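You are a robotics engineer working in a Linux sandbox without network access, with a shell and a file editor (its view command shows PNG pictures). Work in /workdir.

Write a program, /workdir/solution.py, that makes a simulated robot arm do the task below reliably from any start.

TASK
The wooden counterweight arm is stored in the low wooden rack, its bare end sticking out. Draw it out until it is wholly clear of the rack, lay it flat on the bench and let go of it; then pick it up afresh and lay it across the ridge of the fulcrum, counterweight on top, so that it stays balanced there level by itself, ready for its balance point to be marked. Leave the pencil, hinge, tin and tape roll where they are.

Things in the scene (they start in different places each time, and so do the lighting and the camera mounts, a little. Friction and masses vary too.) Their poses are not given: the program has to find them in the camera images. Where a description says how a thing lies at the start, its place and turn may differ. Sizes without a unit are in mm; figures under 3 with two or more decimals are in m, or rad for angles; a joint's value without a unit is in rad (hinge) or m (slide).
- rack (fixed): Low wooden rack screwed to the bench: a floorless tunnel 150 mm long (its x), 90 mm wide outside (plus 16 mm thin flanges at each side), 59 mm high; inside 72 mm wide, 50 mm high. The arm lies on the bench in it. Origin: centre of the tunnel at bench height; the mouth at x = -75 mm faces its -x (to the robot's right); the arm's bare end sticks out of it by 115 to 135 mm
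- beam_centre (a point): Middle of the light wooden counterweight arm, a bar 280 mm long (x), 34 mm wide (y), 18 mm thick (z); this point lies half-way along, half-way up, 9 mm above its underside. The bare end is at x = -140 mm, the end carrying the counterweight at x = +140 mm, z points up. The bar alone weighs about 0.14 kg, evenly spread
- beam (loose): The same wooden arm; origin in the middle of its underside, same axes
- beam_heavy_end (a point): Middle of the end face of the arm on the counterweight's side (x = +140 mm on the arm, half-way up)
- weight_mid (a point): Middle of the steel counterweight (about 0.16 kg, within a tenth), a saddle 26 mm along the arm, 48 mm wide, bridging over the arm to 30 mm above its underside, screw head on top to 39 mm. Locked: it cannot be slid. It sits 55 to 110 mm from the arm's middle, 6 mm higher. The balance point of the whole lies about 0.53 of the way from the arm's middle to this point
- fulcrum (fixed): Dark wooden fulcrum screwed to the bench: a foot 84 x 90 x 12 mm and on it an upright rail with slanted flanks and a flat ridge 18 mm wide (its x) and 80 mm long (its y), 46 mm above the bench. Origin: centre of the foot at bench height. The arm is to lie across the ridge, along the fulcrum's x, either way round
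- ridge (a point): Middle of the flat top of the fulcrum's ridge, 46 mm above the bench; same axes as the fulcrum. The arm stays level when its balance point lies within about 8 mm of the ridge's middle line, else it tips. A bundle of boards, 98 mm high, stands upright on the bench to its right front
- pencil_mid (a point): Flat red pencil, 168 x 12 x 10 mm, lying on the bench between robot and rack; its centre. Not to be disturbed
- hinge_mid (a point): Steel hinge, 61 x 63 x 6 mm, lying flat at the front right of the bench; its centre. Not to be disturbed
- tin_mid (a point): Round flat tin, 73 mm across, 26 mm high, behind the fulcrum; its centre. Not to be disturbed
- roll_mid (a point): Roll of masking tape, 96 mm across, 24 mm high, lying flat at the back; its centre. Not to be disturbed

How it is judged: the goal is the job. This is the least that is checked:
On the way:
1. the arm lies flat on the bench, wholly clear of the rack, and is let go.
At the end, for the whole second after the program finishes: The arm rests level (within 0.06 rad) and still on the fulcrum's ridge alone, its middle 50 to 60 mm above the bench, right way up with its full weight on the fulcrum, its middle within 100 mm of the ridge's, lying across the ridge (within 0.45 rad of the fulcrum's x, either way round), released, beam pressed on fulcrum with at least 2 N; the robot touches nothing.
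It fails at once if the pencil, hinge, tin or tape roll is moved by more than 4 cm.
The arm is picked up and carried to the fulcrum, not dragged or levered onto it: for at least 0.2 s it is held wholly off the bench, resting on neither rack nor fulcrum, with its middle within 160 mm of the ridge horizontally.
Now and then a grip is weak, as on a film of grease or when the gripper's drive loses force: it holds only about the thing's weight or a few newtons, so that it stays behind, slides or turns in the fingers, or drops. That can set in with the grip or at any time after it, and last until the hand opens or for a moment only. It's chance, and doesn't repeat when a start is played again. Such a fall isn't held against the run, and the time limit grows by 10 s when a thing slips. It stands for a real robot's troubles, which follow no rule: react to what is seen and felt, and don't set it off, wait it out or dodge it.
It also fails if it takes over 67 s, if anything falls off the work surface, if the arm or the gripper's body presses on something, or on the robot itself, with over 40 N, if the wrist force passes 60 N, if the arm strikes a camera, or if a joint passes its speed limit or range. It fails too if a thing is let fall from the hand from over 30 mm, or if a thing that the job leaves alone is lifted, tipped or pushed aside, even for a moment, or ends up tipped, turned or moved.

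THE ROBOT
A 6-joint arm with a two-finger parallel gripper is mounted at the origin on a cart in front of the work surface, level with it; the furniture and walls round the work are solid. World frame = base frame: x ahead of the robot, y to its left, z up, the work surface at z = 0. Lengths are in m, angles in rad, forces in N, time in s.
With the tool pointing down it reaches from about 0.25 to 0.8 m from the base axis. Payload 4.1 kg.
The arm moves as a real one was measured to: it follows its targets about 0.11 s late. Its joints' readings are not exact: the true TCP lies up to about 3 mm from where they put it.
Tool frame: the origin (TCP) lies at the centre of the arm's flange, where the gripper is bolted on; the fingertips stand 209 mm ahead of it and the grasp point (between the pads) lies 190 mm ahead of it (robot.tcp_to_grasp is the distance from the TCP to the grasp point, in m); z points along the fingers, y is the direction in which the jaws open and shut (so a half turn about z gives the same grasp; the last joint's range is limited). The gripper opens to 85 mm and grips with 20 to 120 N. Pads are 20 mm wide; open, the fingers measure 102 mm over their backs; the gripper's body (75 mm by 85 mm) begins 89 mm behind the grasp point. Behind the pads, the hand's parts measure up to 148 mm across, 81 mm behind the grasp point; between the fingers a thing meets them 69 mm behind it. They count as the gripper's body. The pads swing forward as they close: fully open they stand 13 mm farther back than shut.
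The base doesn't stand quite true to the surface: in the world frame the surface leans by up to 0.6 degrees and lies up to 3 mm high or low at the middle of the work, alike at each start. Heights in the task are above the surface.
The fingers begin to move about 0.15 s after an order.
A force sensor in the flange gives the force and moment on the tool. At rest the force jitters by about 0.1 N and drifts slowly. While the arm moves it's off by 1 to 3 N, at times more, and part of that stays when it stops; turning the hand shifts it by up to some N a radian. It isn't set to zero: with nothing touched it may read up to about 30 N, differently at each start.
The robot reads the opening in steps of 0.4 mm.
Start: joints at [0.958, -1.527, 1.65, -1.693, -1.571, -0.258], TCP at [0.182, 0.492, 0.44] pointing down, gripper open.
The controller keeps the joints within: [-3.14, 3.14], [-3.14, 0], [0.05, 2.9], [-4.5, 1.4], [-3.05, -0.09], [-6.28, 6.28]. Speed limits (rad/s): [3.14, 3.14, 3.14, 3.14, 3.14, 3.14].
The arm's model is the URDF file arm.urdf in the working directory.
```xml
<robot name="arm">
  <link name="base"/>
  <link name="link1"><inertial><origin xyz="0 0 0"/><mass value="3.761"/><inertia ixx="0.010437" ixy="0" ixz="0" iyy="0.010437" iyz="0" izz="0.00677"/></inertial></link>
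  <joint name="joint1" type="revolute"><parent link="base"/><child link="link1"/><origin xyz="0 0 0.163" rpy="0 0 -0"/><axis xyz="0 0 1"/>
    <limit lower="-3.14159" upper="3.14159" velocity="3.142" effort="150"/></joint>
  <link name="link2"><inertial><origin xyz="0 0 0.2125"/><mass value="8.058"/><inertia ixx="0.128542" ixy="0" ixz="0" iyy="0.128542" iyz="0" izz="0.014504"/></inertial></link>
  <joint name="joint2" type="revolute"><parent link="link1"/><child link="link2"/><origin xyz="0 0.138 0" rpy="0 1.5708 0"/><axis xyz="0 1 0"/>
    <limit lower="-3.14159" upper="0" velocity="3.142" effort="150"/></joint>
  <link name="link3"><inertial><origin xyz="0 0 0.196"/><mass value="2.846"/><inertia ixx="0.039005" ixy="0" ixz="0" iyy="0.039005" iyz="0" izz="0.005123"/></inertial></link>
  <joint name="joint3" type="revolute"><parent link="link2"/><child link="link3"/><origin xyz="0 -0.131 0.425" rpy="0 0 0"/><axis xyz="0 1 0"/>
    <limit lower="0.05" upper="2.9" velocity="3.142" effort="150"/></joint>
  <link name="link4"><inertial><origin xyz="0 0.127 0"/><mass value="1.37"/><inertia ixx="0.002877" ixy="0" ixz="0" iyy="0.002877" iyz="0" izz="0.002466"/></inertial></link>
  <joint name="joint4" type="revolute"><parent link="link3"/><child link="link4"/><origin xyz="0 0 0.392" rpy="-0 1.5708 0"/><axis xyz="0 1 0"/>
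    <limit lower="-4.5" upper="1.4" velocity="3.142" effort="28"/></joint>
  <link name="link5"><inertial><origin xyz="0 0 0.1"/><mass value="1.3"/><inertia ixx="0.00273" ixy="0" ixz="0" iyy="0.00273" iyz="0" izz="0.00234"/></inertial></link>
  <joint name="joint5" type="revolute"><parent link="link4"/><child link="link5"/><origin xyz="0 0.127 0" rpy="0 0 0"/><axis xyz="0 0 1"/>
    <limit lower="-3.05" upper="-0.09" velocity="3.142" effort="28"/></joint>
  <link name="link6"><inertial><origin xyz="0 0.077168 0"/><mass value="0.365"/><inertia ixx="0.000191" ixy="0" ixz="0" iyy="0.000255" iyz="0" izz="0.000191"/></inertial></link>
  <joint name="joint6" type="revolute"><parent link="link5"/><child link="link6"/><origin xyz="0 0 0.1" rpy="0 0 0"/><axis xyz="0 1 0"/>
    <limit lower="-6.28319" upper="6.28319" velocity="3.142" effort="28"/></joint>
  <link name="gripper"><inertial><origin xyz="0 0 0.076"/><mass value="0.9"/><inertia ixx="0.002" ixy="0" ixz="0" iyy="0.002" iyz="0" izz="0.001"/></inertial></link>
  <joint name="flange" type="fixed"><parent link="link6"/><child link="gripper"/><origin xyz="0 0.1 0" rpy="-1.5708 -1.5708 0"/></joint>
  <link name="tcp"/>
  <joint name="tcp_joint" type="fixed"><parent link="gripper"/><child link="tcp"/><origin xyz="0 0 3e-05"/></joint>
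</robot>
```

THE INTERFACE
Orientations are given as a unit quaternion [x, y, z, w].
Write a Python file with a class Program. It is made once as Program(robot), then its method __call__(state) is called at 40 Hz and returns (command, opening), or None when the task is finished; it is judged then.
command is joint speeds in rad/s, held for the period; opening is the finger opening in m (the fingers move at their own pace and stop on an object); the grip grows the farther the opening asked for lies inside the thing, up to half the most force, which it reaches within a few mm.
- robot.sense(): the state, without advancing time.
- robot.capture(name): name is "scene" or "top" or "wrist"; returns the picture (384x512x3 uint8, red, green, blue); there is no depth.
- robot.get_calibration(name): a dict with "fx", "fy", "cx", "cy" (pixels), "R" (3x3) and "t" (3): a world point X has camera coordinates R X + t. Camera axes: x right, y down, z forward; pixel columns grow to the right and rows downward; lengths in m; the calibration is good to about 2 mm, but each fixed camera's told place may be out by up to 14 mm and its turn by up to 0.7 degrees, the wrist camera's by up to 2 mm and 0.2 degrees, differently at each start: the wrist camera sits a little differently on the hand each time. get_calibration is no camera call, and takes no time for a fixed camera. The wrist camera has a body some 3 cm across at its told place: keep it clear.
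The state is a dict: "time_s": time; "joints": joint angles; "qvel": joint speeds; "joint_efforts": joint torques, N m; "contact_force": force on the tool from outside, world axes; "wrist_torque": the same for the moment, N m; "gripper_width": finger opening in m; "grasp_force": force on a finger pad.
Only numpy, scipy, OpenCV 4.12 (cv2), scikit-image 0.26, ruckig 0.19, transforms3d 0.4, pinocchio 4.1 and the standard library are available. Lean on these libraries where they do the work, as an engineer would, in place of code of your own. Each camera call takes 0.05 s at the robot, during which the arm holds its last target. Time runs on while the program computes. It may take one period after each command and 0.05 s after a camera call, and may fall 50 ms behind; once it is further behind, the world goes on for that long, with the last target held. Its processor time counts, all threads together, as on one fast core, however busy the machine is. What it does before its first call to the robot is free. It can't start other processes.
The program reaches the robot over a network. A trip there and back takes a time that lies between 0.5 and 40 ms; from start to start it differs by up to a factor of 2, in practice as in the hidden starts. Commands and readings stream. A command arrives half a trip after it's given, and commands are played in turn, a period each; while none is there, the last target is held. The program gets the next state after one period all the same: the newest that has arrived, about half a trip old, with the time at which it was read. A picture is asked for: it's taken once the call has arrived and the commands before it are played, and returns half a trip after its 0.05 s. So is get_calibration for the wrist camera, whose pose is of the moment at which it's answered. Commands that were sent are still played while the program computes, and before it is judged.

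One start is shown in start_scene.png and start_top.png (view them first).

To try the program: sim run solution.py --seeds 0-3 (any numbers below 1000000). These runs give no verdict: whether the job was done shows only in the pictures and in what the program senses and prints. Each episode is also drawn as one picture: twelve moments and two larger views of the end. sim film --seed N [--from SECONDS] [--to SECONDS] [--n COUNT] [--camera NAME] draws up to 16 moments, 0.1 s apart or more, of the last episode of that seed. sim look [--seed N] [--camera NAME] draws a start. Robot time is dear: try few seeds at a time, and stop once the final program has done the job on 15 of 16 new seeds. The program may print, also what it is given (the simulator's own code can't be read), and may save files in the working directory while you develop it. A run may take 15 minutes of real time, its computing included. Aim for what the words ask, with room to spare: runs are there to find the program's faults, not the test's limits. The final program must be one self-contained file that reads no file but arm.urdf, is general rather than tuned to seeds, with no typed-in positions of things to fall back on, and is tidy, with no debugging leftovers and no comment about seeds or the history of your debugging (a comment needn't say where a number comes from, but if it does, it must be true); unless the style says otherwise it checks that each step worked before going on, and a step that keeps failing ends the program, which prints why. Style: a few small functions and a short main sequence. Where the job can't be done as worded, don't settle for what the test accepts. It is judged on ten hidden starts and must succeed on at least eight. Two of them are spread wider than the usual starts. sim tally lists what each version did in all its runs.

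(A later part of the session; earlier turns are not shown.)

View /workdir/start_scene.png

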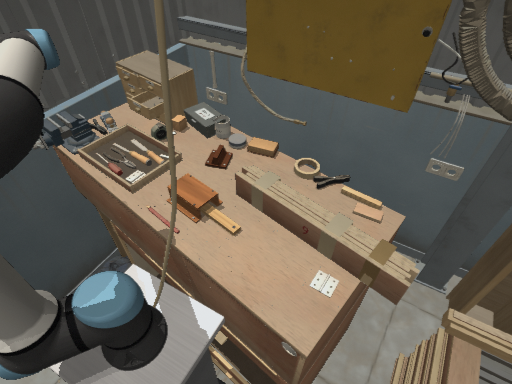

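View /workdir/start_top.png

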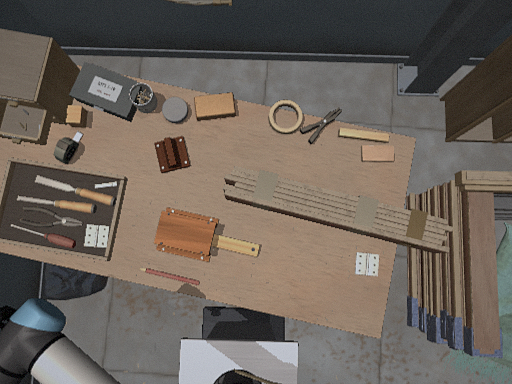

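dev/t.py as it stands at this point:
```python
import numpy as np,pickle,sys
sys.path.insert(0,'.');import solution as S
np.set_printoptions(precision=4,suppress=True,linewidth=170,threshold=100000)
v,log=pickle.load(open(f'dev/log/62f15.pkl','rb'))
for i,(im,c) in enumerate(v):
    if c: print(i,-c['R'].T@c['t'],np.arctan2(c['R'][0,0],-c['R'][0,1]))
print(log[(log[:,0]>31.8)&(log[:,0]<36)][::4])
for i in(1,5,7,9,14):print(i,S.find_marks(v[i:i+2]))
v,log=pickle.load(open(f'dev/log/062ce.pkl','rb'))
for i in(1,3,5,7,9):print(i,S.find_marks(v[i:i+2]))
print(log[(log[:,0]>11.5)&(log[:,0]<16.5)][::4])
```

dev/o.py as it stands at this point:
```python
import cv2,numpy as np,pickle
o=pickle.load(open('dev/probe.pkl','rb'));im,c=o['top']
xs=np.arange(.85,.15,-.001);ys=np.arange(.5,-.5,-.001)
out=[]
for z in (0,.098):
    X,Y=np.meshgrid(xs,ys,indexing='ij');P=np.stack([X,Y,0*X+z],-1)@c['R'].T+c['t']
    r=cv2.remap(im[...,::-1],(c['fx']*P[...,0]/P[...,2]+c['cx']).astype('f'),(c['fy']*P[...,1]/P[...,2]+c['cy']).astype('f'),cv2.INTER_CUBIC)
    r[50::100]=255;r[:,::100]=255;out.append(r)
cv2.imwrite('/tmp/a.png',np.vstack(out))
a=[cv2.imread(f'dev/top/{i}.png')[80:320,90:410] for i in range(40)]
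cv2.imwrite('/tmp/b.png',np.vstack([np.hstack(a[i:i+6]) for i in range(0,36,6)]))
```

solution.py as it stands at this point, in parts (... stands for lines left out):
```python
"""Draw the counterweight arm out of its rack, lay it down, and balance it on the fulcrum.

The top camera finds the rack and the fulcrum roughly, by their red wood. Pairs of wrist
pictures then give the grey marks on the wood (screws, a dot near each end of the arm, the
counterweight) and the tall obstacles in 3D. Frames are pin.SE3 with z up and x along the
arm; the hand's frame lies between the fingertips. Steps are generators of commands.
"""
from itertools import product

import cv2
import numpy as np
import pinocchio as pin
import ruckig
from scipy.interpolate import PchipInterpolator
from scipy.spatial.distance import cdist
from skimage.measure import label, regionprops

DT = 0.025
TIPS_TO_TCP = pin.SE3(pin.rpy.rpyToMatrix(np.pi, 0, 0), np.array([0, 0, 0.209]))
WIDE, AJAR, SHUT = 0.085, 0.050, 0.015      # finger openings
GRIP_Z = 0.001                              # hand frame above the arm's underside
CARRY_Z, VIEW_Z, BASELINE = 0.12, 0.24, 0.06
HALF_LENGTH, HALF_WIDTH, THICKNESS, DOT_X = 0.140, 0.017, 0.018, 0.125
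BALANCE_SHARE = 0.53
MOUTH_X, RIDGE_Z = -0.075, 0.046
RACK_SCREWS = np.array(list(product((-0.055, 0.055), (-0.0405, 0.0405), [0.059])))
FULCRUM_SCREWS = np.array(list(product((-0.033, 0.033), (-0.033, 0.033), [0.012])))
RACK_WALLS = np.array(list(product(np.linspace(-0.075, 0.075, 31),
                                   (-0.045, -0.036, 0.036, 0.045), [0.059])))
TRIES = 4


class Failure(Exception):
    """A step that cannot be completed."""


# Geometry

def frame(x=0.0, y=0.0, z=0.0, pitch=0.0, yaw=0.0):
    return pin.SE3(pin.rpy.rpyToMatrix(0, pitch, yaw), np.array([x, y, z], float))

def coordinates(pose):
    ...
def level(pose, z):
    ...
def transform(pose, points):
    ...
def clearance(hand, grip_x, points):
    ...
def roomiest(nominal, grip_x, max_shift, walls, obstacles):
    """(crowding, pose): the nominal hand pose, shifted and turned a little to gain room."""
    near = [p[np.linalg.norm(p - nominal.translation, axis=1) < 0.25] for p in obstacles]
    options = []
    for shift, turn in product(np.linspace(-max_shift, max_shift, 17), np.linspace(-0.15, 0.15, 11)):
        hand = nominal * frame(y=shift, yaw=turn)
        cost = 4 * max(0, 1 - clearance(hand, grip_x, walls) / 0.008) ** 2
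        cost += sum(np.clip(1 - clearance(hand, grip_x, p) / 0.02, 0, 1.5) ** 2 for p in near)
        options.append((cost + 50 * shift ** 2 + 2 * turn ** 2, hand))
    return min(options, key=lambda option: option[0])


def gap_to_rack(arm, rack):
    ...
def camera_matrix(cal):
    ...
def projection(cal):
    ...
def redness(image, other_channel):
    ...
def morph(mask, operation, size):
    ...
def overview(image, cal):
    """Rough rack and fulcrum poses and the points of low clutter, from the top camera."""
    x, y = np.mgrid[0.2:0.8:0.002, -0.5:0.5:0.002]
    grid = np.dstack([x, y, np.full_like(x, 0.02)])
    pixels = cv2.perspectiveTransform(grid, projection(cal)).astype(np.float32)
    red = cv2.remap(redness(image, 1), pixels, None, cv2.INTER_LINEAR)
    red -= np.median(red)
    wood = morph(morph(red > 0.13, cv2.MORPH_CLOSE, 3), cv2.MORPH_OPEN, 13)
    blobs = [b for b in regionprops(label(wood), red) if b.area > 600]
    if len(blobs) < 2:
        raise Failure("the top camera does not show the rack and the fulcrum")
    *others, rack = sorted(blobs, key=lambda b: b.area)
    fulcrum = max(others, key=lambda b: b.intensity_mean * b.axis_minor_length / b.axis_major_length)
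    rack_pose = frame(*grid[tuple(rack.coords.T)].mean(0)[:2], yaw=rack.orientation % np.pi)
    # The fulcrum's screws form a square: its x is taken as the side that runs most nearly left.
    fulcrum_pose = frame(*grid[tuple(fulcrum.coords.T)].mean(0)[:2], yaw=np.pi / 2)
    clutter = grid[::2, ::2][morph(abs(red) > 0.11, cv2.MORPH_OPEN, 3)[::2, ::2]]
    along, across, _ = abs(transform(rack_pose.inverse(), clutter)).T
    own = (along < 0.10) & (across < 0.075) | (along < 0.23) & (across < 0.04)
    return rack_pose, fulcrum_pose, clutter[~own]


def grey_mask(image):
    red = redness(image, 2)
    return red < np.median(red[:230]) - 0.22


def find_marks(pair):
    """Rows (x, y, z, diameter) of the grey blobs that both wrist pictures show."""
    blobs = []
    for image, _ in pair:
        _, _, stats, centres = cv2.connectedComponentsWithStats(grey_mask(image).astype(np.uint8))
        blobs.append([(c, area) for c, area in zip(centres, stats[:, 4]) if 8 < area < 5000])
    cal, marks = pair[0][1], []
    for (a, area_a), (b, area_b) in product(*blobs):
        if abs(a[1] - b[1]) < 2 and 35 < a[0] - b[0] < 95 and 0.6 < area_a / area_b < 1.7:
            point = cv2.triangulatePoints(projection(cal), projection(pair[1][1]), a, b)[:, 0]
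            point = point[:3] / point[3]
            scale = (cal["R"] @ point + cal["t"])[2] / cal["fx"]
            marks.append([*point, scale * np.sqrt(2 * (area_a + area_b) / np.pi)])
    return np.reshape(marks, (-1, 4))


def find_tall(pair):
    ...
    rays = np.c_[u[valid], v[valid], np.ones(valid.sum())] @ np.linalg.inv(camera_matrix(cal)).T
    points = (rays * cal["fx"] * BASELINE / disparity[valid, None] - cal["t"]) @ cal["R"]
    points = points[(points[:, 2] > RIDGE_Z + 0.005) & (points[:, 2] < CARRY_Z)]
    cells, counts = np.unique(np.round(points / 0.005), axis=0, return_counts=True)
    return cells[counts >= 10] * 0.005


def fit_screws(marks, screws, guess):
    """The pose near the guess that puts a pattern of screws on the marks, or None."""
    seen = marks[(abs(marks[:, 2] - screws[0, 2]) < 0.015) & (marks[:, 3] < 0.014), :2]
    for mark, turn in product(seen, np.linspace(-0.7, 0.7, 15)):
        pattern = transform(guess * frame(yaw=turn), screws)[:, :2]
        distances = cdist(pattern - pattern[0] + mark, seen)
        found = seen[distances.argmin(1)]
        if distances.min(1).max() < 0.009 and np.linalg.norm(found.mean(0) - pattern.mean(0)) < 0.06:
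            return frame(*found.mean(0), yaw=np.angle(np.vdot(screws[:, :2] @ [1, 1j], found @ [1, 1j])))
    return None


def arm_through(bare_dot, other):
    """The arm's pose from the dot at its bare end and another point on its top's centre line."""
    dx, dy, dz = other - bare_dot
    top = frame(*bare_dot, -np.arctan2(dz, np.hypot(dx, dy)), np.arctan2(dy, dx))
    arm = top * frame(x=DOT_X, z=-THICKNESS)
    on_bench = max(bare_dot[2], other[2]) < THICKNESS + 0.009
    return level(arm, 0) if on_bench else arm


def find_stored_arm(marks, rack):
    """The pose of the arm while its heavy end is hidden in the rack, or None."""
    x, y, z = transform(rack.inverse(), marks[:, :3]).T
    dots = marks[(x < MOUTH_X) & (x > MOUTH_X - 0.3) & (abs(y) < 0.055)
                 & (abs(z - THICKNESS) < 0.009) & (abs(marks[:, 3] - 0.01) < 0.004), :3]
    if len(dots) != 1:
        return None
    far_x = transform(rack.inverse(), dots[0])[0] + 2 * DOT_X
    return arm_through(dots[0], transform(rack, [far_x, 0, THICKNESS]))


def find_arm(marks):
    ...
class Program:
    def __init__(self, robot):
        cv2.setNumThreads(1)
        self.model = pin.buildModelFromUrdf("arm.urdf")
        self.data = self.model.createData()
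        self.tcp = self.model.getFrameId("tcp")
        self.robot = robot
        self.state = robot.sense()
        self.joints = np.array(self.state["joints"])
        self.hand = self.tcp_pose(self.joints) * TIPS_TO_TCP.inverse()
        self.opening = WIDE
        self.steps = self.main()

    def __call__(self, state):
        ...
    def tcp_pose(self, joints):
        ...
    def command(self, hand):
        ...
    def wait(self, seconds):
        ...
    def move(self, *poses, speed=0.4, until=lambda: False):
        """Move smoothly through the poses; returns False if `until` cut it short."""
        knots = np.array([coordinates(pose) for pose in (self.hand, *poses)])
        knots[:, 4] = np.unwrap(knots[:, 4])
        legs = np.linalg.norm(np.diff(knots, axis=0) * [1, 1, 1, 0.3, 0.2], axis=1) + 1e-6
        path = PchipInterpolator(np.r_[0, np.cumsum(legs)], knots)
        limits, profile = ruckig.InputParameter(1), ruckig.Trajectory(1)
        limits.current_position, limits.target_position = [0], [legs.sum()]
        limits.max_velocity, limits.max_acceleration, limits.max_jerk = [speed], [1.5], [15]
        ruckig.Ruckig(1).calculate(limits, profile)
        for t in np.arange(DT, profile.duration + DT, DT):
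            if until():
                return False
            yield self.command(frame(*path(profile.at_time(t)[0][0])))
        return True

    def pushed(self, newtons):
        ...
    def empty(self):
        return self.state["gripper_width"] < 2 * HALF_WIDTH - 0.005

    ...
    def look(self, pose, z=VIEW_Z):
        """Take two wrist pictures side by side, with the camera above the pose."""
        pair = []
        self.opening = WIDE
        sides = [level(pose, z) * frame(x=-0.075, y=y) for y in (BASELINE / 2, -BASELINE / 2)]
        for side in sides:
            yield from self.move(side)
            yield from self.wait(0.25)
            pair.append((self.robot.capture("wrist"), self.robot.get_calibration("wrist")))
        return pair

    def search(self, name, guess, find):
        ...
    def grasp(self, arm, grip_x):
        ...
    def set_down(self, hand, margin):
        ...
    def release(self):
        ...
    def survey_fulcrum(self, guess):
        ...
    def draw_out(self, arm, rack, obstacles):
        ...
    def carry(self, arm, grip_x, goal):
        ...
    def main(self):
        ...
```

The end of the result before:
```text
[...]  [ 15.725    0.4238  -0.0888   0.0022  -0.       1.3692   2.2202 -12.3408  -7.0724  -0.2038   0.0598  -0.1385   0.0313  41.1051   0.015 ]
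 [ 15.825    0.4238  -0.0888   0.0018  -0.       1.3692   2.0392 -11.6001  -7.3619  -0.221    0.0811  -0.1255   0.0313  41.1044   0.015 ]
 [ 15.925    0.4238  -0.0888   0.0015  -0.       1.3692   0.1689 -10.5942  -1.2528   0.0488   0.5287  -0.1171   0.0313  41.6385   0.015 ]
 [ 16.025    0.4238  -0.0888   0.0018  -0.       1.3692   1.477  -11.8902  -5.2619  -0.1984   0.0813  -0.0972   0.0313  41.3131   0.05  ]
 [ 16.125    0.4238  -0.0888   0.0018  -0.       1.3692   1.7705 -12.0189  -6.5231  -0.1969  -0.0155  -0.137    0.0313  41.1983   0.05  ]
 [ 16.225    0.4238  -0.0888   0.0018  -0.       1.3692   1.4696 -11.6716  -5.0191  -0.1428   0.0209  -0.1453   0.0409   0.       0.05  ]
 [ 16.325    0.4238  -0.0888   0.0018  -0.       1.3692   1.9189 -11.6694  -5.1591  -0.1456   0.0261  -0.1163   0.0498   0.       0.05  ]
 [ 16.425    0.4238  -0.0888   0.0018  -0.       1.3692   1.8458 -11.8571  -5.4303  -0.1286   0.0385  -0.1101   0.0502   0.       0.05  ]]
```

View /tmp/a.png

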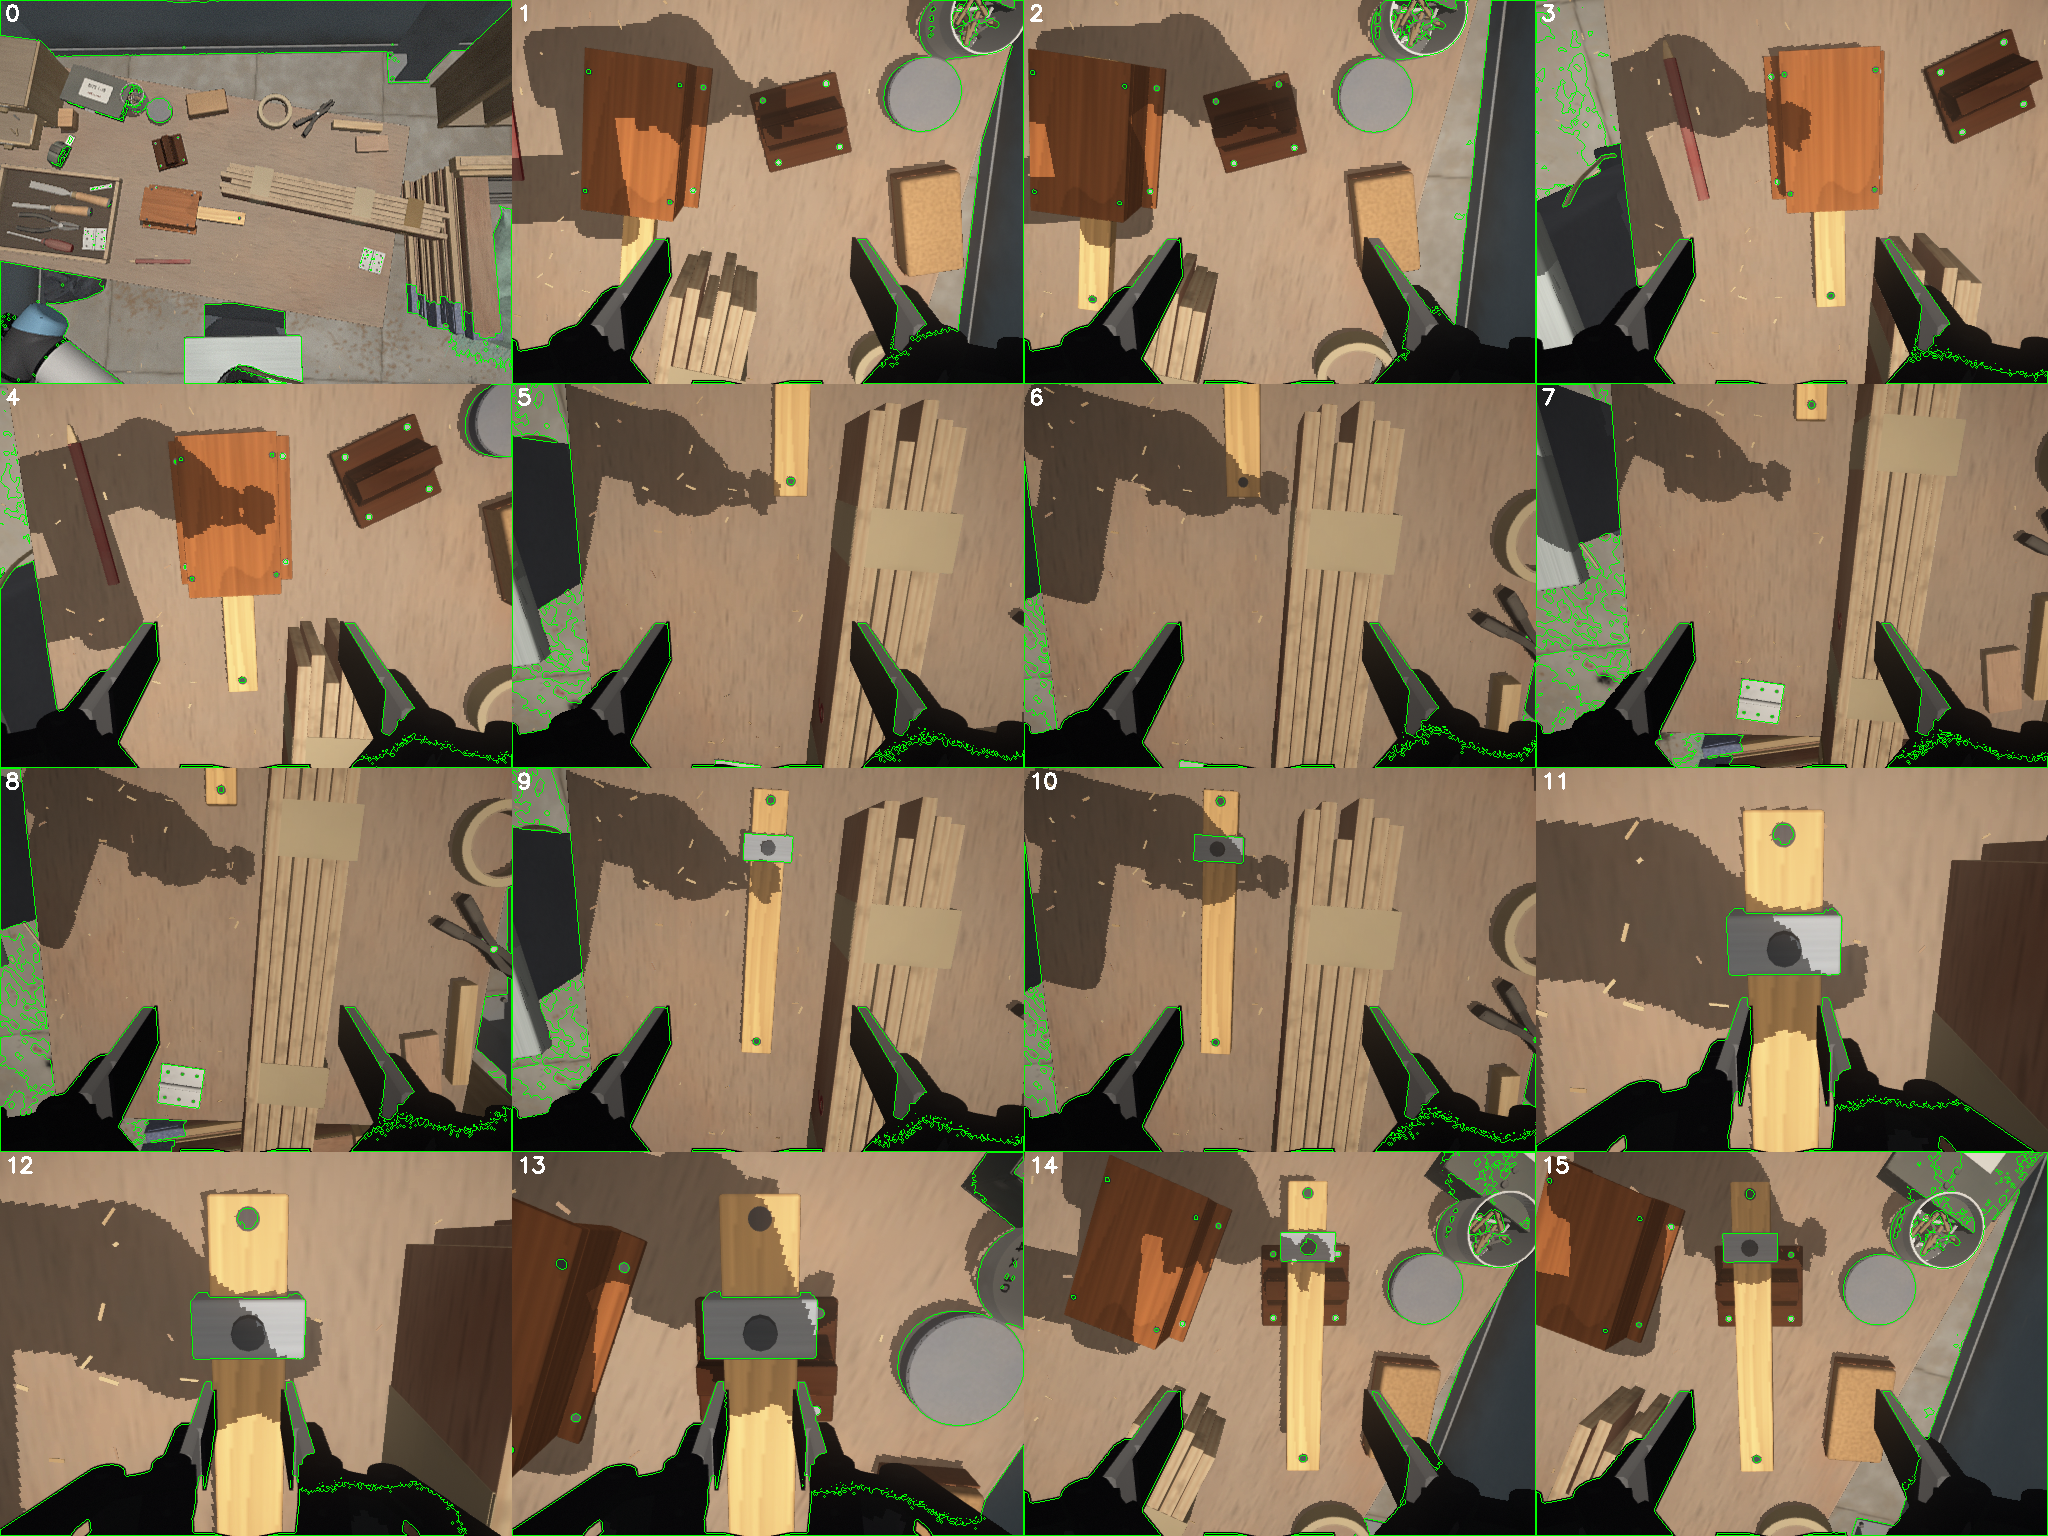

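```bash
cd /workdir; sim film --seed 0 --from 32.2 --to 34.4 --n 12 --camera top; cp $(ls -t pics/*.png|head -1) /tmp/b.png
cat > dev/t.py <<'E'
import numpy as np,pickle,sys,cv2
sys.path.insert(0,'.');import solution as S
np.set_printoptions(precision=3,suppress=True,linewidth=170,threshold=100000)
v,log=pickle.load(open(f'dev/log/62f15.pkl','rb'))
class R:
    def sense(s):return dict(joints=[0.958, -1.527, 1.65, -1.693, -1.571, -0.258])
P=S.Program(R())
for i,l in enumerate(log):
    sp,_=P.command(S.frame(*l[1:6]))
    if i%8==0 and (32<l[0]<34.2 or 3<l[0]<10 and i%24==0):print(round(l[0],2),l[5].round(2),P.joints,sp)
for k,i,pts in(('062ce',6,[(219,97),(219,70),(219,20),(150,80),(150,200),(330,150),(320,80)]),('062ce',9,[(258,31),(258,200),(240,80)]),('62f15',9,[(278,31),(280,272),(280,150),(280,240),(262,80)])):
    v,log=pickle.load(open(f'dev/log/{k}.pkl','rb'));r=S.redness(v[i][0],2);print(np.median(r[:230]),[(v[i][0][y,x].tolist(),round(float(r[y,x]),2)) for x,y in pts])
E
python3 dev/t.py
```

View /tmp/b.png

```text
picture: /workdir/pics/part_0_0.png
3.21 1.53 [-0.06  -1.197  1.222 -1.595 -1.571 -1.591] [ 0.034 -0.033  0.046 -0.013  0.     0.675]
3.81 0.46 [-0.001 -1.247  1.291 -1.614 -1.571 -0.465] [ 0.112 -0.085  0.115 -0.029  0.     2.065]
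4.41 -0.05 [ 0.029 -1.263  1.311 -1.619 -1.571  0.083] [ 0.046  0.055 -0.073  0.018 -0.     0.874]
5.01 -1.15 [ 0.088 -1.186  1.206 -1.591 -1.571  1.242] [ 0.101  0.142 -0.199  0.057 -0.     2.062]
5.61 -1.56 [ 0.108 -1.156  1.163 -1.578 -1.571  1.673] [ 0.  0. -0.  0.  0.  0.]
6.26 -1.56 [ 0.119 -1.3    1.36  -1.631 -1.571  1.683] [-0.  0. -0.  0.  0.  0.]
6.98 -1.94 [ 0.097 -1.292  1.35  -1.629 -1.571  2.038] [-0.112  0.041 -0.053  0.012 -0.     1.849]
7.58 -3.06 [ 0.034 -1.265  1.315 -1.62  -1.571  3.094] [-0.062  0.031 -0.041  0.01  -0.     1.076]
8.18 2.77 [ 0.027 -1.367  1.444 -1.648 -1.571  3.54 ] [-0.014 -0.475  0.582 -0.107  0.     1.721]
8.78 1.73 [ 0.017 -1.651  1.747 -1.667 -1.571  4.57 ] [-0.023 -0.479  0.441  0.039  0.     1.713]
9.38 1.34 [ 0.011 -1.761  1.841 -1.651 -1.571  4.957] [-0.  0. -0. -0.  0.  0.]
32.12 1.22 [-0.378 -1.723  2.127 -1.975 -1.571  4.691] [ 0.002  0.001 -0.001 -0.     0.     0.009]
32.32 1.11 [-0.355 -1.702  2.11  -1.978 -1.571  4.819] [ 0.232  0.211 -0.178 -0.033  0.     1.326]
32.52 0.78 [-0.289 -1.639  2.054 -1.986 -1.571  5.213] [ 0.345  0.347 -0.317 -0.03   0.     2.141]
32.72 0.42 [-0.224 -1.57   1.987 -1.988 -1.571  5.637] [ 0.309  0.346 -0.345 -0.001  0.     2.104]
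32.92 0.06 [-0.166 -1.501  1.915 -1.985 -1.571  6.054] [ 0.277  0.345 -0.372  0.027  0.     2.072]
33.12 -0.3 [-0.114 -1.432  1.838 -1.977 -1.571  6.465] [ 0.249  0.345 -0.4    0.055 -0.     2.044]
33.32 -0.65 [-0.067 -1.363  1.755 -1.963 -1.571  6.871] [ 0.224  0.346 -0.428  0.082 -0.     2.019]
33.52 -1.01 [-0.025 -1.293  1.666 -1.943 -1.571  7.273] [ 0.202  0.349 -0.459  0.11  -0.     1.998]
33.72 -1.36 [ 0.013 -1.224  1.572 -1.919 -1.571  7.66 ] [ 0.161  0.311 -0.432  0.121 -0.     1.738]
33.92 -1.53 [ 0.029 -1.191  1.526 -1.905 -1.571  7.844] [ 0.025  0.05  -0.072  0.021 -0.     0.277]
34.12 -1.54 [ 0.03  -1.186  1.532 -1.916 -1.571  7.849] [ 0.     0.074  0.148 -0.222  0.     0.   ]
0.40928173 [([55, 48, 43], 0.21), ([231, 186, 117], 0.67), ([212, 164, 102], 0.71), ([80, 65, 52], 0.4), ([165, 133, 105], 0.44), ([180, 157, 119], 0.4), ([183, 151, 112], 0.47)]
0.40262866 [([91, 88, 85], 0.07), ([234, 191, 121], 0.65), ([174, 171, 169], 0.03)]
0.29210544 [([81, 86, 92], -0.12), ([31, 32, 36], -0.13), ([228, 181, 129], 0.56), ([94, 71, 50], 0.6), ([203, 210, 216], -0.06)]
```

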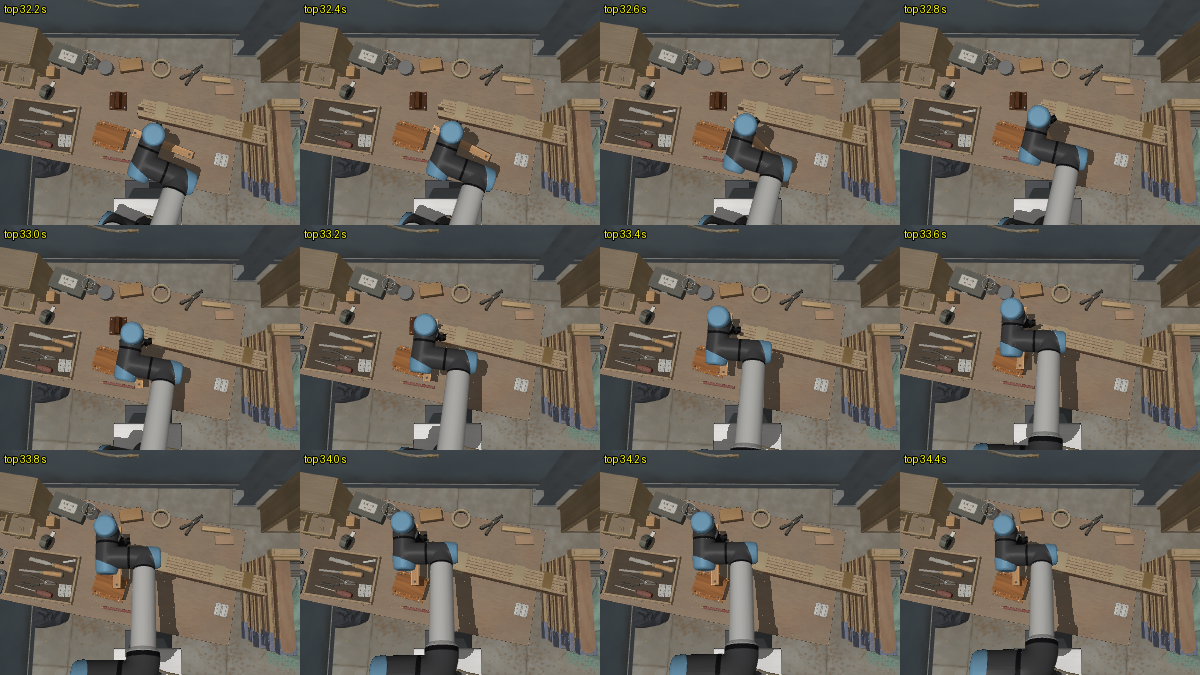

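```bash
cd /workdir; cat > dev/cl.py <<'E'
import numpy as np,pickle,sys,cv2,glob
sys.path.insert(0,'.');import solution as S
out=[]
px=lambda p:(int((.5-p[1])*700),int((.85-p[0])*700))
for k in sys.argv[1:]:
    v,log=pickle.load(open(f'dev/log/{k}.pkl','rb'));im=np.zeros((460,660,3),'u1')
    r,f,cl=S.overview(*v[0])
    for p in cl:cv2.circle(im,px(p),1,(90,90,90))
    w=[x for x in v[1:] if x[1]]
    for j,col in zip(range(0,8,2),[(255,100,0),(0,255,0),(0,0,255),(0,255,255)]):
        for p in S.find_tall(w[j:j+2]):cv2.circle(im,np.add(px(p),(j//2%2,j//4)),int(p[2]>.075),col)
    for l in log:
        if l[3]<.07:cv2.circle(im,px(l[1:]),1,(255,255,255))
    for i in np.where((log[:-1,-1]<.04)&(log[1:,-1]>.04))[0]:
        h=S.frame(*log[i,1:6]);cv2.line(im,px(S.transform(h,[0,.059,0])),px(S.transform(h,[0,-.059,0])),(255,255,255))
        if log[i,3]>.03:cv2.line(im,px(S.transform(h,[.1,0,0])),px(S.transform(h,[-.19,0,0])),(255,255,255))
    cv2.putText(im,k,(5,450),0,.7,(255,255,255));out.append(im)
out+=[im*0]*(-len(out)%3)
cv2.imwrite('/tmp/b.png',np.vstack([np.hstack(out[i:i+3]) for i in range(0,len(out),3)]))
E
python3 dev/cl.py 62f15 062ce
```

View /tmp/b.png

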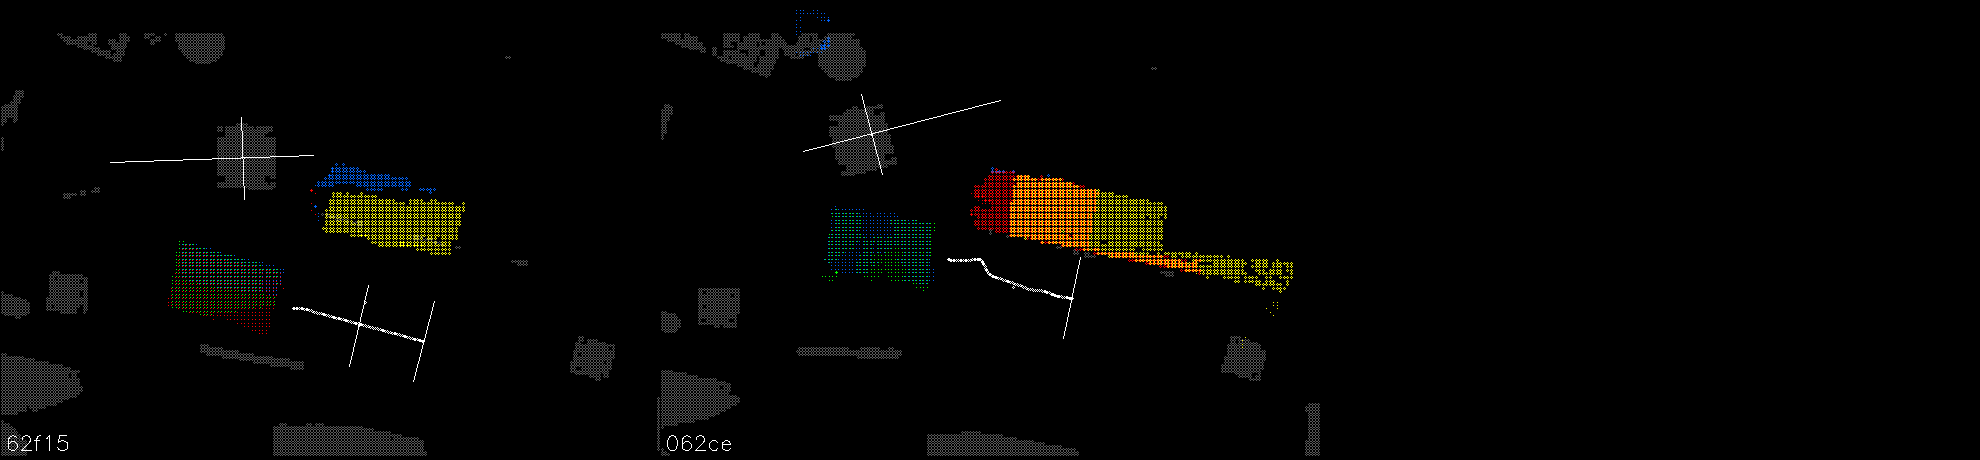

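```bash
cd /workdir; python3 - <<'E'
s=open('solution.py').read()
def rep(a,b):
    global s
    assert s.count(a)==1,a
    s=s.replace(a,b)
def block(a,b,new):
    global s
    i=s.index(a);j=s.index(b,i) if b else len(s)
    s=s[:i]+new+s[j:]
rep("0.085, 0.050, 0.015 ","0.085, 0.050, 0.027 ")
rep("0.018, 0.125\n","0.018, 0.1275\n")
rep("        knots[:, 4] = np.unwrap(knots[:, 4])\n","")
rep('''"""Move smoothly through the poses; returns False if `until` cut it short."""''','''"""Move smoothly through the poses; returns False if `until` cut it short.

        The yaw stays within half a turn of straight ahead, so the wrist never winds up.
        """''')
rep("p) / 0.02, 0, 1.5)","p) / 0.025, 0, 1.5)")
block("    along, across, _ = abs(","def find_marks",'''    return rack_pose, fulcrum_pose, clutter


def grey_mask(image):
    """Pixels greyer than the bench; the redder the wood round them, the less is asked."""
    red = redness(image, 2)
    red -= np.median(red[:FINGER_ROW])
    around = cv2.morphologyEx(red, cv2.MORPH_CLOSE, np.ones((17, 17), np.uint8))
    return red < 0.5 * np.clip(around, 0, 0.25) - 0.2


''')
rep("TRIES = 4","FINGER_ROW = 225                            # the fingers show below this row of a wrist picture\nTRIES = 4")
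rep("(v > 225)","(v > FINGER_ROW)")
block("def fit_screws","def arm_through",'''def fit_screws(marks, screws, guess):
    """The pose near the guess that puts at least three of the screws on marks, or None."""
    seen = marks[(abs(marks[:, 2] - screws[0, 2]) < 0.012) & (marks[:, 3] < 0.012), :2] @ [1, 1j]
    pattern = screws[:, :2] @ [1, 1j]
    for mark, screw, yaw in product(seen, pattern, coordinates(guess)[4] + np.linspace(-0.6, 0.6, 25)):
        misses = abs(((pattern - screw) * np.exp(1j * yaw) + mark)[:, None] - seen)
        hit = misses.min(1) < 0.004
        if hit.sum() >= 3:
            model, found = pattern[hit], seen[misses.argmin(1)[hit]]
            yaw = np.angle(np.vdot(model - model.mean(), found))
            centre = found.mean() - model.mean() * np.exp(1j * yaw)
            if abs(centre - guess.translation[:2] @ [1, 1j]) < 0.06:
                return frame(centre.real, centre.imag, yaw=yaw)
    return None


''')
rep("from scipy.spatial.distance import cdist\n","")
block("def find_stored_arm","class Program",'''def find_dots(marks):
    """The marks that have the size of the arm's dots, largest first."""
    dots = marks[(marks[:, 3] > 0.006) & (marks[:, 3] < 0.012)]
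    return dots[np.argsort(-dots[:, 3]), :3]


def find_stored_arm(marks, rack):
    """The arm while its heavy end is hidden in the rack, or None."""
    for dot in find_dots(marks):
        x, y, z = transform(rack.inverse(), dot)
        if 0.07 < MOUTH_X - x < 0.3 and abs(y) < 0.07 and abs(z - THICKNESS) < 0.009:
            return Arm(arm_through(dot, transform(rack, [x + 2 * DOT_X, 0, THICKNESS])), None)
    return None


def find_arm(marks):
    """The arm lying in the open with its counterweight on top, or None."""
    dots, one_dot = find_dots(marks), None
    weights = marks[(abs(marks[:, 3] - 0.042) < 0.008) & (marks[:, 2] > 0.01), :3]
    for weight, bare in product(weights, dots):
        weight_x = np.linalg.norm(weight - bare) - DOT_X
        if not 0.048 < weight_x < 0.117:
            continue
        pose = arm_through(bare, weight - [0, 0, 0.005])
        misses = np.linalg.norm(dots - transform(pose, [DOT_X, 0, THICKNESS]), axis=1)
        if misses.min() < 0.014:
            return Arm(arm_through(bare, dots[misses.argmin()]), weight_x)
        if weight_x > 0.098:                            # this far out it may hide the second dot
            one_dot = one_dot or Arm(pose, weight_x)
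    return one_dot


''')
rep("from itertools import product","from collections import namedtuple\nfrom itertools import product")
rep("\n\nclass Failure",'\nArm = namedtuple("Arm", "pose weight_x")    # weight_x is None while the counterweight is hidden\n\n\nclass Failure')
rep("< 2 * HALF_WIDTH - 0.005","< SHUT + 0.001")
block("    def look(",None,'''    def look(self, pose, z):
        """Take two wrist pictures side by side from above the pose; returns the marks in them."""
        centre = level(pose, z) * frame(x=-CAMERA_X)
        centre.translation[:2] *= min(1, 0.74 / np.linalg.norm(centre.translation[:2]))
        self.opening = WIDE
        pair = []
        for y in BASELINE / 2, -BASELINE / 2:
            yield from self.move(centre * frame(y=y))
            yield from self.wait(0.25)
            pair.append((self.robot.capture("wrist"), self.robot.get_calibration("wrist")))
        self.tall = np.vstack([self.tall, find_tall(pair)])
        return find_marks(pair)

    def search(self, name, guess, find, *hints):
        """Look on and around the guess until find(marks, *hints) has a result."""
        for x, y, rise in (0, 0, 0), (-0.04, 0.06, 0.06), (-0.04, -0.06, 0.06), (0.06, 0, 0.06):
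            marks = yield from self.look(guess * frame(x, y), VIEW_Z + rise)
            found = find(marks, *hints)
            if found is not None:
                return found
        raise Failure(f"the wrist camera cannot find the {name}")

    def grasp(self, pose, grip_x):
        """Close on the arm at grip_x; returns whether it is firmly gripped."""
        grip = pose * frame(x=grip_x, z=GRIP_Z)
        self.opening = AJAR
        yield from self.move(grip * frame(z=CARRY_Z))
        blocked = self.pushed(10)
        if not ((yield from self.move(grip * frame(z=0.02), until=blocked))
                and (yield from self.move(grip, speed=0.04, until=blocked))):
            return False
        for self.opening in np.linspace(AJAR, SHUT, 20):
            yield self.command(self.hand)
        yield from self.wait(0.35)
        return not self.empty() and self.state["grasp_force"] > 10

    def set_down(self, hand):
        """Lower the held arm slowly to about this hand pose, until it is felt to rest."""
        yield from self.wait(0.25)
        resting = self.pushed(4)
        yield from self.move(frame(z=-0.006) * hand, speed=0.006, until=lambda: resting() or self.empty())
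        touching = self.tcp_pose(np.array(self.state["joints"])) * TIPS_TO_TCP.inverse()
        yield from self.move(level(self.hand, touching.translation[2]))

    def release(self):
        self.opening = AJAR
        yield from self.wait(0.5)
        yield from self.move(self.hand * frame(z=CARRY_Z))

    def find_ridges(self, guess):
        """The ridge's pose, and the same turned about if the arm's long end may lack room.

        Each is measured with the hand turned that way round, so that camera errors cancel.
        """
        ridges = []
        for _ in range(2):
            fulcrum = yield from self.search("fulcrum", guess * frame(x=0.02), fit_screws, FULCRUM_SCREWS, guess)
            ridges.append(level(fulcrum, RIDGE_Z))
            if clearance(ridges[-1], BALANCE_SHARE * 0.110, self.tall) > 0.025:
                break
            guess = fulcrum * frame(yaw=np.pi)
        return ridges

    def pull(self, pose, rack, obstacles):
        """Pull the arm out of the rack, steering clear of the obstacles, and lay it down."""
        gap = gap_to_rack(pose, rack)
        grip_x = min(0, HALF_LENGTH + gap - 0.028)
        start = transform(rack.inverse() * pose, [grip_x, 0, 0])[0]
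        path = [roomiest(rack * frame(x=start - pulled, z=GRIP_Z + 0.003), grip_x, 0.032, rack, obstacles)[1]
                for pulled in np.arange(0.03 - gap, 0.008, -0.02)[::-1]]
        if (yield from self.grasp(pose, grip_x)):
            yield from self.move(frame(z=0.003) * self.hand)
            yield from self.wait(0.15)
            jammed = self.pushed(15)
            yield from self.move(*path, speed=0.1, until=lambda: jammed() or self.empty())
            yield from self.set_down(level(self.hand, GRIP_Z))
        yield from self.release()

    def draw_out(self, arm, rack, clutter):
        """Pull until the arm is seen lying wholly clear of the rack."""
        own = np.all(abs(transform(rack.inverse(), clutter)) < [0.095, 0.075, 1], axis=1)
        own |= np.all(abs(transform(arm.pose.inverse(), clutter)) < [0.16, 0.032, 1], axis=1)
        obstacles = [self.tall[self.tall[:, 2] > 0.075], clutter[~own]]
        for _ in range(TRIES):
            yield from self.pull(arm.pose, rack, obstacles)
            arm = yield from self.search("arm", rack * frame(x=-0.16),
                                         lambda marks: find_arm(marks) or find_stored_arm(marks, rack))
            if gap_to_rack(arm.pose, rack) > 0.018:
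                return arm if arm.weight_x else (yield from self.search("counterweight", arm.pose, find_arm))
        raise Failure("the arm does not come clear of the rack")

    def carry(self, pose, grip_x, goal):
        """Pick the arm up and lay it down with the hand at the goal; returns where it was let go."""
        if (yield from self.grasp(pose, grip_x)):
            height = max(CARRY_Z, self.hand.translation[2] + 0.03)
            for hand in level(self.hand, height), level(goal, height), frame(z=0.014) * goal:
                yield from self.move(hand, until=self.empty)
            yield from self.set_down(goal)
        let_go = self.hand * frame(x=-grip_x)
        yield from self.release()
        return let_go

    def balance(self, arm, rack, ridges):
        """Lay the arm across the ridge until it is seen to stay level there."""
        tall, weight_x = self.tall, arm.weight_x
        balance_x = BALANCE_SHARE * weight_x
        for _ in range(TRIES):
            grip_x = min(balance_x, weight_x - 0.031)
            ways = [roomiest(ridge * frame(x=grip_x - balance_x, z=GRIP_Z), grip_x, 0.016, rack, [tall])
                    for ridge in ridges]
            guess = yield from self.carry(arm.pose, grip_x, min(ways, key=lambda way: way[0])[1])
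            arm = yield from self.search("arm lying right way up", guess * frame(x=0.09), find_arm)
            offset = transform(ridges[0].inverse() * arm.pose, [balance_x, 0, 0])
            pitch = coordinates(arm.pose)[3]
            if np.all(abs(offset) < [0.015, 0.03, 0.01]):
                if abs(pitch) < 0.045:
                    return
                balance_x += 0.007 * np.sign(pitch)     # it tipped: the low end is the heavier
        raise Failure("the arm does not stay balanced on the ridge")

    def main(self):
        guess, fulcrum, clutter = overview(self.robot.capture("top"), self.robot.get_calibration("top"))
        ridges = yield from self.find_ridges(fulcrum)
        rack = yield from self.search("rack", guess * frame(x=0.02), fit_screws, RACK_SCREWS, guess)
        clutter += rack.translation - guess.translation     # takes out the top camera's error
        arm = yield from self.search("arm", rack * frame(x=-0.16), find_stored_arm, rack)
        arm = yield from self.draw_out(arm, rack, clutter)
        yield from self.balance(arm, rack, ridges)
        print("The arm is balanced on the ridge.")
''')
rep("        self.opening = WIDE\n        self.steps","        self.opening = WIDE\n        self.tall = np.empty((0, 3))\n        self.steps")
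rep("FINGER_ROW = 225 ","CAMERA_X = 0.075                            # the wrist camera's offset in the hand frame\nFINGER_ROW = 225 ")
open('solution.py','w').write(s)
E
cat > dev/t.py <<'E'
import numpy as np,pickle,sys,cv2
sys.path.insert(0,'.');import solution as S
np.set_printoptions(precision=4,suppress=True,linewidth=170)
c=pickle.load(open('dev/probe.pkl','rb'))['top'][1]
for i in range(40):
    r,f,cl=S.overview(cv2.imread(f'dev/top/{i}.png')[...,::-1],c);print(i,S.coordinates(r)[[0,1,4]],f.translation[:2],len(cl))
for k,I in(('062ce',(1,3,5,7,9,14)),('62f15',(1,3,5,7,9,14))):
    v,log=pickle.load(open(f'dev/log/{k}.pkl','rb'));r,f,_=S.overview(*v[0]);print(S.coordinates(r),f.translation)
    for i in I:
        m=S.find_marks(v[i:i+2]);a=S.find_arm(m) or S.find_stored_arm(m,r)
        print(i,[x is not None and S.coordinates(x) for x in(S.fit_screws(m,S.RACK_SCREWS,r),S.fit_screws(m,S.FULCRUM_SCREWS,f))],a and(S.coordinates(a.pose),a.weight_x))
        if i>5:print(m)
E
python3 dev/t.py
```

```text
0 [0.4122 0.1791 1.2618] [0.5827 0.1384] 3587
1 [0.4897 0.2114 1.3795] [0.6491 0.2122] 3793
2 [0.4559 0.2371 1.245 ] [0.6323 0.2241] 3930
3 [0.424  0.2022 1.3056] [0.5912 0.1654] 3717
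4 [0.406  0.1591 1.2553] [0.6021 0.1317] 4074
5 [0.4131 0.1626 1.3215] [0.6278 0.2075] 6688
6 [0.4632 0.2358 1.2733] [0.6577 0.2671] 2746
7 [0.4538 0.217  1.3887] [0.6066 0.2286] 3600
8 [0.4289 0.2105 1.415 ] [0.6246 0.1639] 8269
9 [0.4044 0.1736 1.2966] [0.5694 0.1714] 4023
10 [0.4097 0.1462 1.2851] [0.5711 0.1565] 3230
11 [0.4088 0.1438 1.2757] [0.6153 0.2482] 3714
12 [0.4808 0.2441 1.2303] [0.6371 0.1741] 3401
13 [0.4343 0.1416 1.3193] [0.5772 0.2417] 3129
14 [0.4571 0.2113 1.4292] [0.6368 0.099 ] 3951
15 [0.3987 0.2123 1.2917] [0.6159 0.1683] 3032
16 [0.4316 0.1112 1.3166] [0.628  0.1869] 3992
17 [0.4093 0.2477 1.3662] [0.6507 0.1119] 6242
18 [0.416  0.1682 1.2889] [0.6507 0.1982] 3756
19 [0.43   0.1682 1.2895] [0.6477 0.1692] 2986
20 [0.3881 0.2476 1.3224] [0.606  0.1733] 3315
21 [0.4643 0.221  1.2497] [0.6154 0.2187] 2724
22 [0.427  0.2306 1.3388] [0.608 0.118] 4442
23 [0.3977 0.2601 1.2851] [0.6418 0.2024] 3435
24 [0.4197 0.1177 1.3978] [0.6054 0.2218] 3580
25 [0.4366 0.1715 1.2393] [0.6095 0.2744] 2785
26 [0.4464 0.2332 1.2369] [0.604  0.2043] 3148
27 [0.4307 0.224  1.2981] [0.571 0.177] 3608
28 [0.4211 0.1881 1.2963] [0.6147 0.1564] 3155
29 [0.405  0.1184 1.2925] [0.5565 0.1981] 3574
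30 [0.4216 0.1634 1.3389] [0.6263 0.1428] 3242
31 [0.4053 0.1817 1.4172] [0.6344 0.2261] 4209
32 [0.4257 0.1965 1.3085] [0.6332 0.2707] 2826
33 [0.4056 0.1478 1.3108] [0.5843 0.1931] 2995
34 [0.4014 0.2259 1.3536] [0.5898 0.1867] 3824
35 [0.476  0.2491 1.46  ] [0.6586 0.0686] 3470
36 [0.3981 0.225  1.3347] [0.574  0.2216] 5189
37 [0.4782 0.1811 1.2438] [0.6351 0.1352] 3573
38 [0.448  0.1751 1.3378] [0.6361 0.0691] 3484
39 [0.468  0.1884 1.2997] [0.6411 0.1355] 4312
[ 0.4897  0.2114  0.     -0.      1.3795] [0.6491 0.2122 0.    ]
1 [array([ 0.4964,  0.1873,  0.    , -0.    ,  1.4309]), array([ 0.6582,  0.1977,  0.    , -0.    ,  1.8252])] None
3 [array([ 0.496 ,  0.1898,  0.    , -0.    ,  1.4283]), array([ 0.6587,  0.2003,  0.    , -0.    ,  1.8271])] (array([ 0.4836,  0.1291,  0.    , -0.    ,  1.4548]), None)
5 [False, False] (array([ 0.4825,  0.131 ,  0.    , -0.    ,  1.444 ]), None)
7 [False, False] (array([ 0.4821,  0.1313,  0.    , -0.    ,  1.4401]), None)
[[ 0.4655  0.005   0.0185  0.0091]
 [ 0.3485 -0.3593 -0.0001  0.0653]
 [ 0.4286 -0.2534  0.2645  0.0084]]
9 [False, False] (array([ 0.4308, -0.0477,  0.    , -0.    ,  1.3712]), np.float64(0.08352649823477096))
[[ 0.4562  0.0778  0.0172  0.0094]
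 [ 0.4474  0.0339  0.0244  0.0405]
 [ 0.4055 -0.1727  0.0155  0.0086]
 [ 0.4423 -0.1608  0.2088  0.0081]]
14 [array([ 0.4963,  0.1866,  0.    , -0.    ,  1.4287]), False] (array([ 0.6668,  0.1561,  0.0458, -0.0035,  1.8267]), np.float64(0.083598816934357))
[[0.4635 0.2469 0.0588 0.0055]
 [0.6345 0.2795 0.0642 0.0093]
 [0.5447 0.2355 0.0602 0.0052]
 [0.5576 0.2337 0.0071 0.0068]
 [0.6462 0.2365 0.0789 0.0391]
 [0.635  0.1571 0.0137 0.0072]
 [0.6989 0.1735 0.0119 0.0071]
 [0.5419 0.1245 0.0059 0.0067]
 [0.5286 0.1263 0.0585 0.0053]
 [0.6991 0.0327 0.0633 0.0087]
 [0.6904 0.0581 0.2047 0.0081]]
[ 0.4509  0.185   0.     -0.      1.3369] [0.6249 0.1484 0.    ]
1 [False, array([ 0.615 ,  0.1499,  0.    , -0.    ,  1.5751])] (array([ 0.4288,  0.1277,  0.    , -0.    ,  1.2733]), None)
3 [array([ 0.4393,  0.18  ,  0.    , -0.    ,  1.303 ]), array([ 0.616 ,  0.1525,  0.    , -0.    ,  1.5761])] None
5 [array([ 0.4392,  0.1798,  0.    , -0.    ,  1.3085]), array([ 0.6156,  0.1523,  0.    , -0.    ,  1.5721])] (array([ 0.4287,  0.1295,  0.    , -0.    ,  1.2686]), None)
7 [False, False] (array([ 0.4278,  0.1314,  0.    , -0.    ,  1.2587]), None)
[[ 0.3887  0.01    0.0172  0.0093]
 [ 0.34   -0.3468 -0.0122  0.0486]]
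9 [False, False] (array([ 0.3745, -0.0546,  0.    , -0.    ,  1.3329]), np.float64(0.08302740209844697))
[[ 0.4046  0.0695  0.0181  0.0094]
 [ 0.394   0.0257  0.0261  0.0406]
 [ 0.3444 -0.1787  0.0157  0.0085]
 [ 0.3413 -0.3361 -0.0052  0.0398]]
14 [False, False] (array([ 0.4029, -0.0607,  0.    , -0.    ,  1.2144]), np.float64(0.08182051685920116))
[[ 0.4472  0.0583  0.0179  0.0095]
 [ 0.4318  0.0158  0.0188  0.0415]
 [ 0.3584 -0.1802  0.0169  0.0085]
 [ 0.3437 -0.3278 -0.004   0.024 ]]
```

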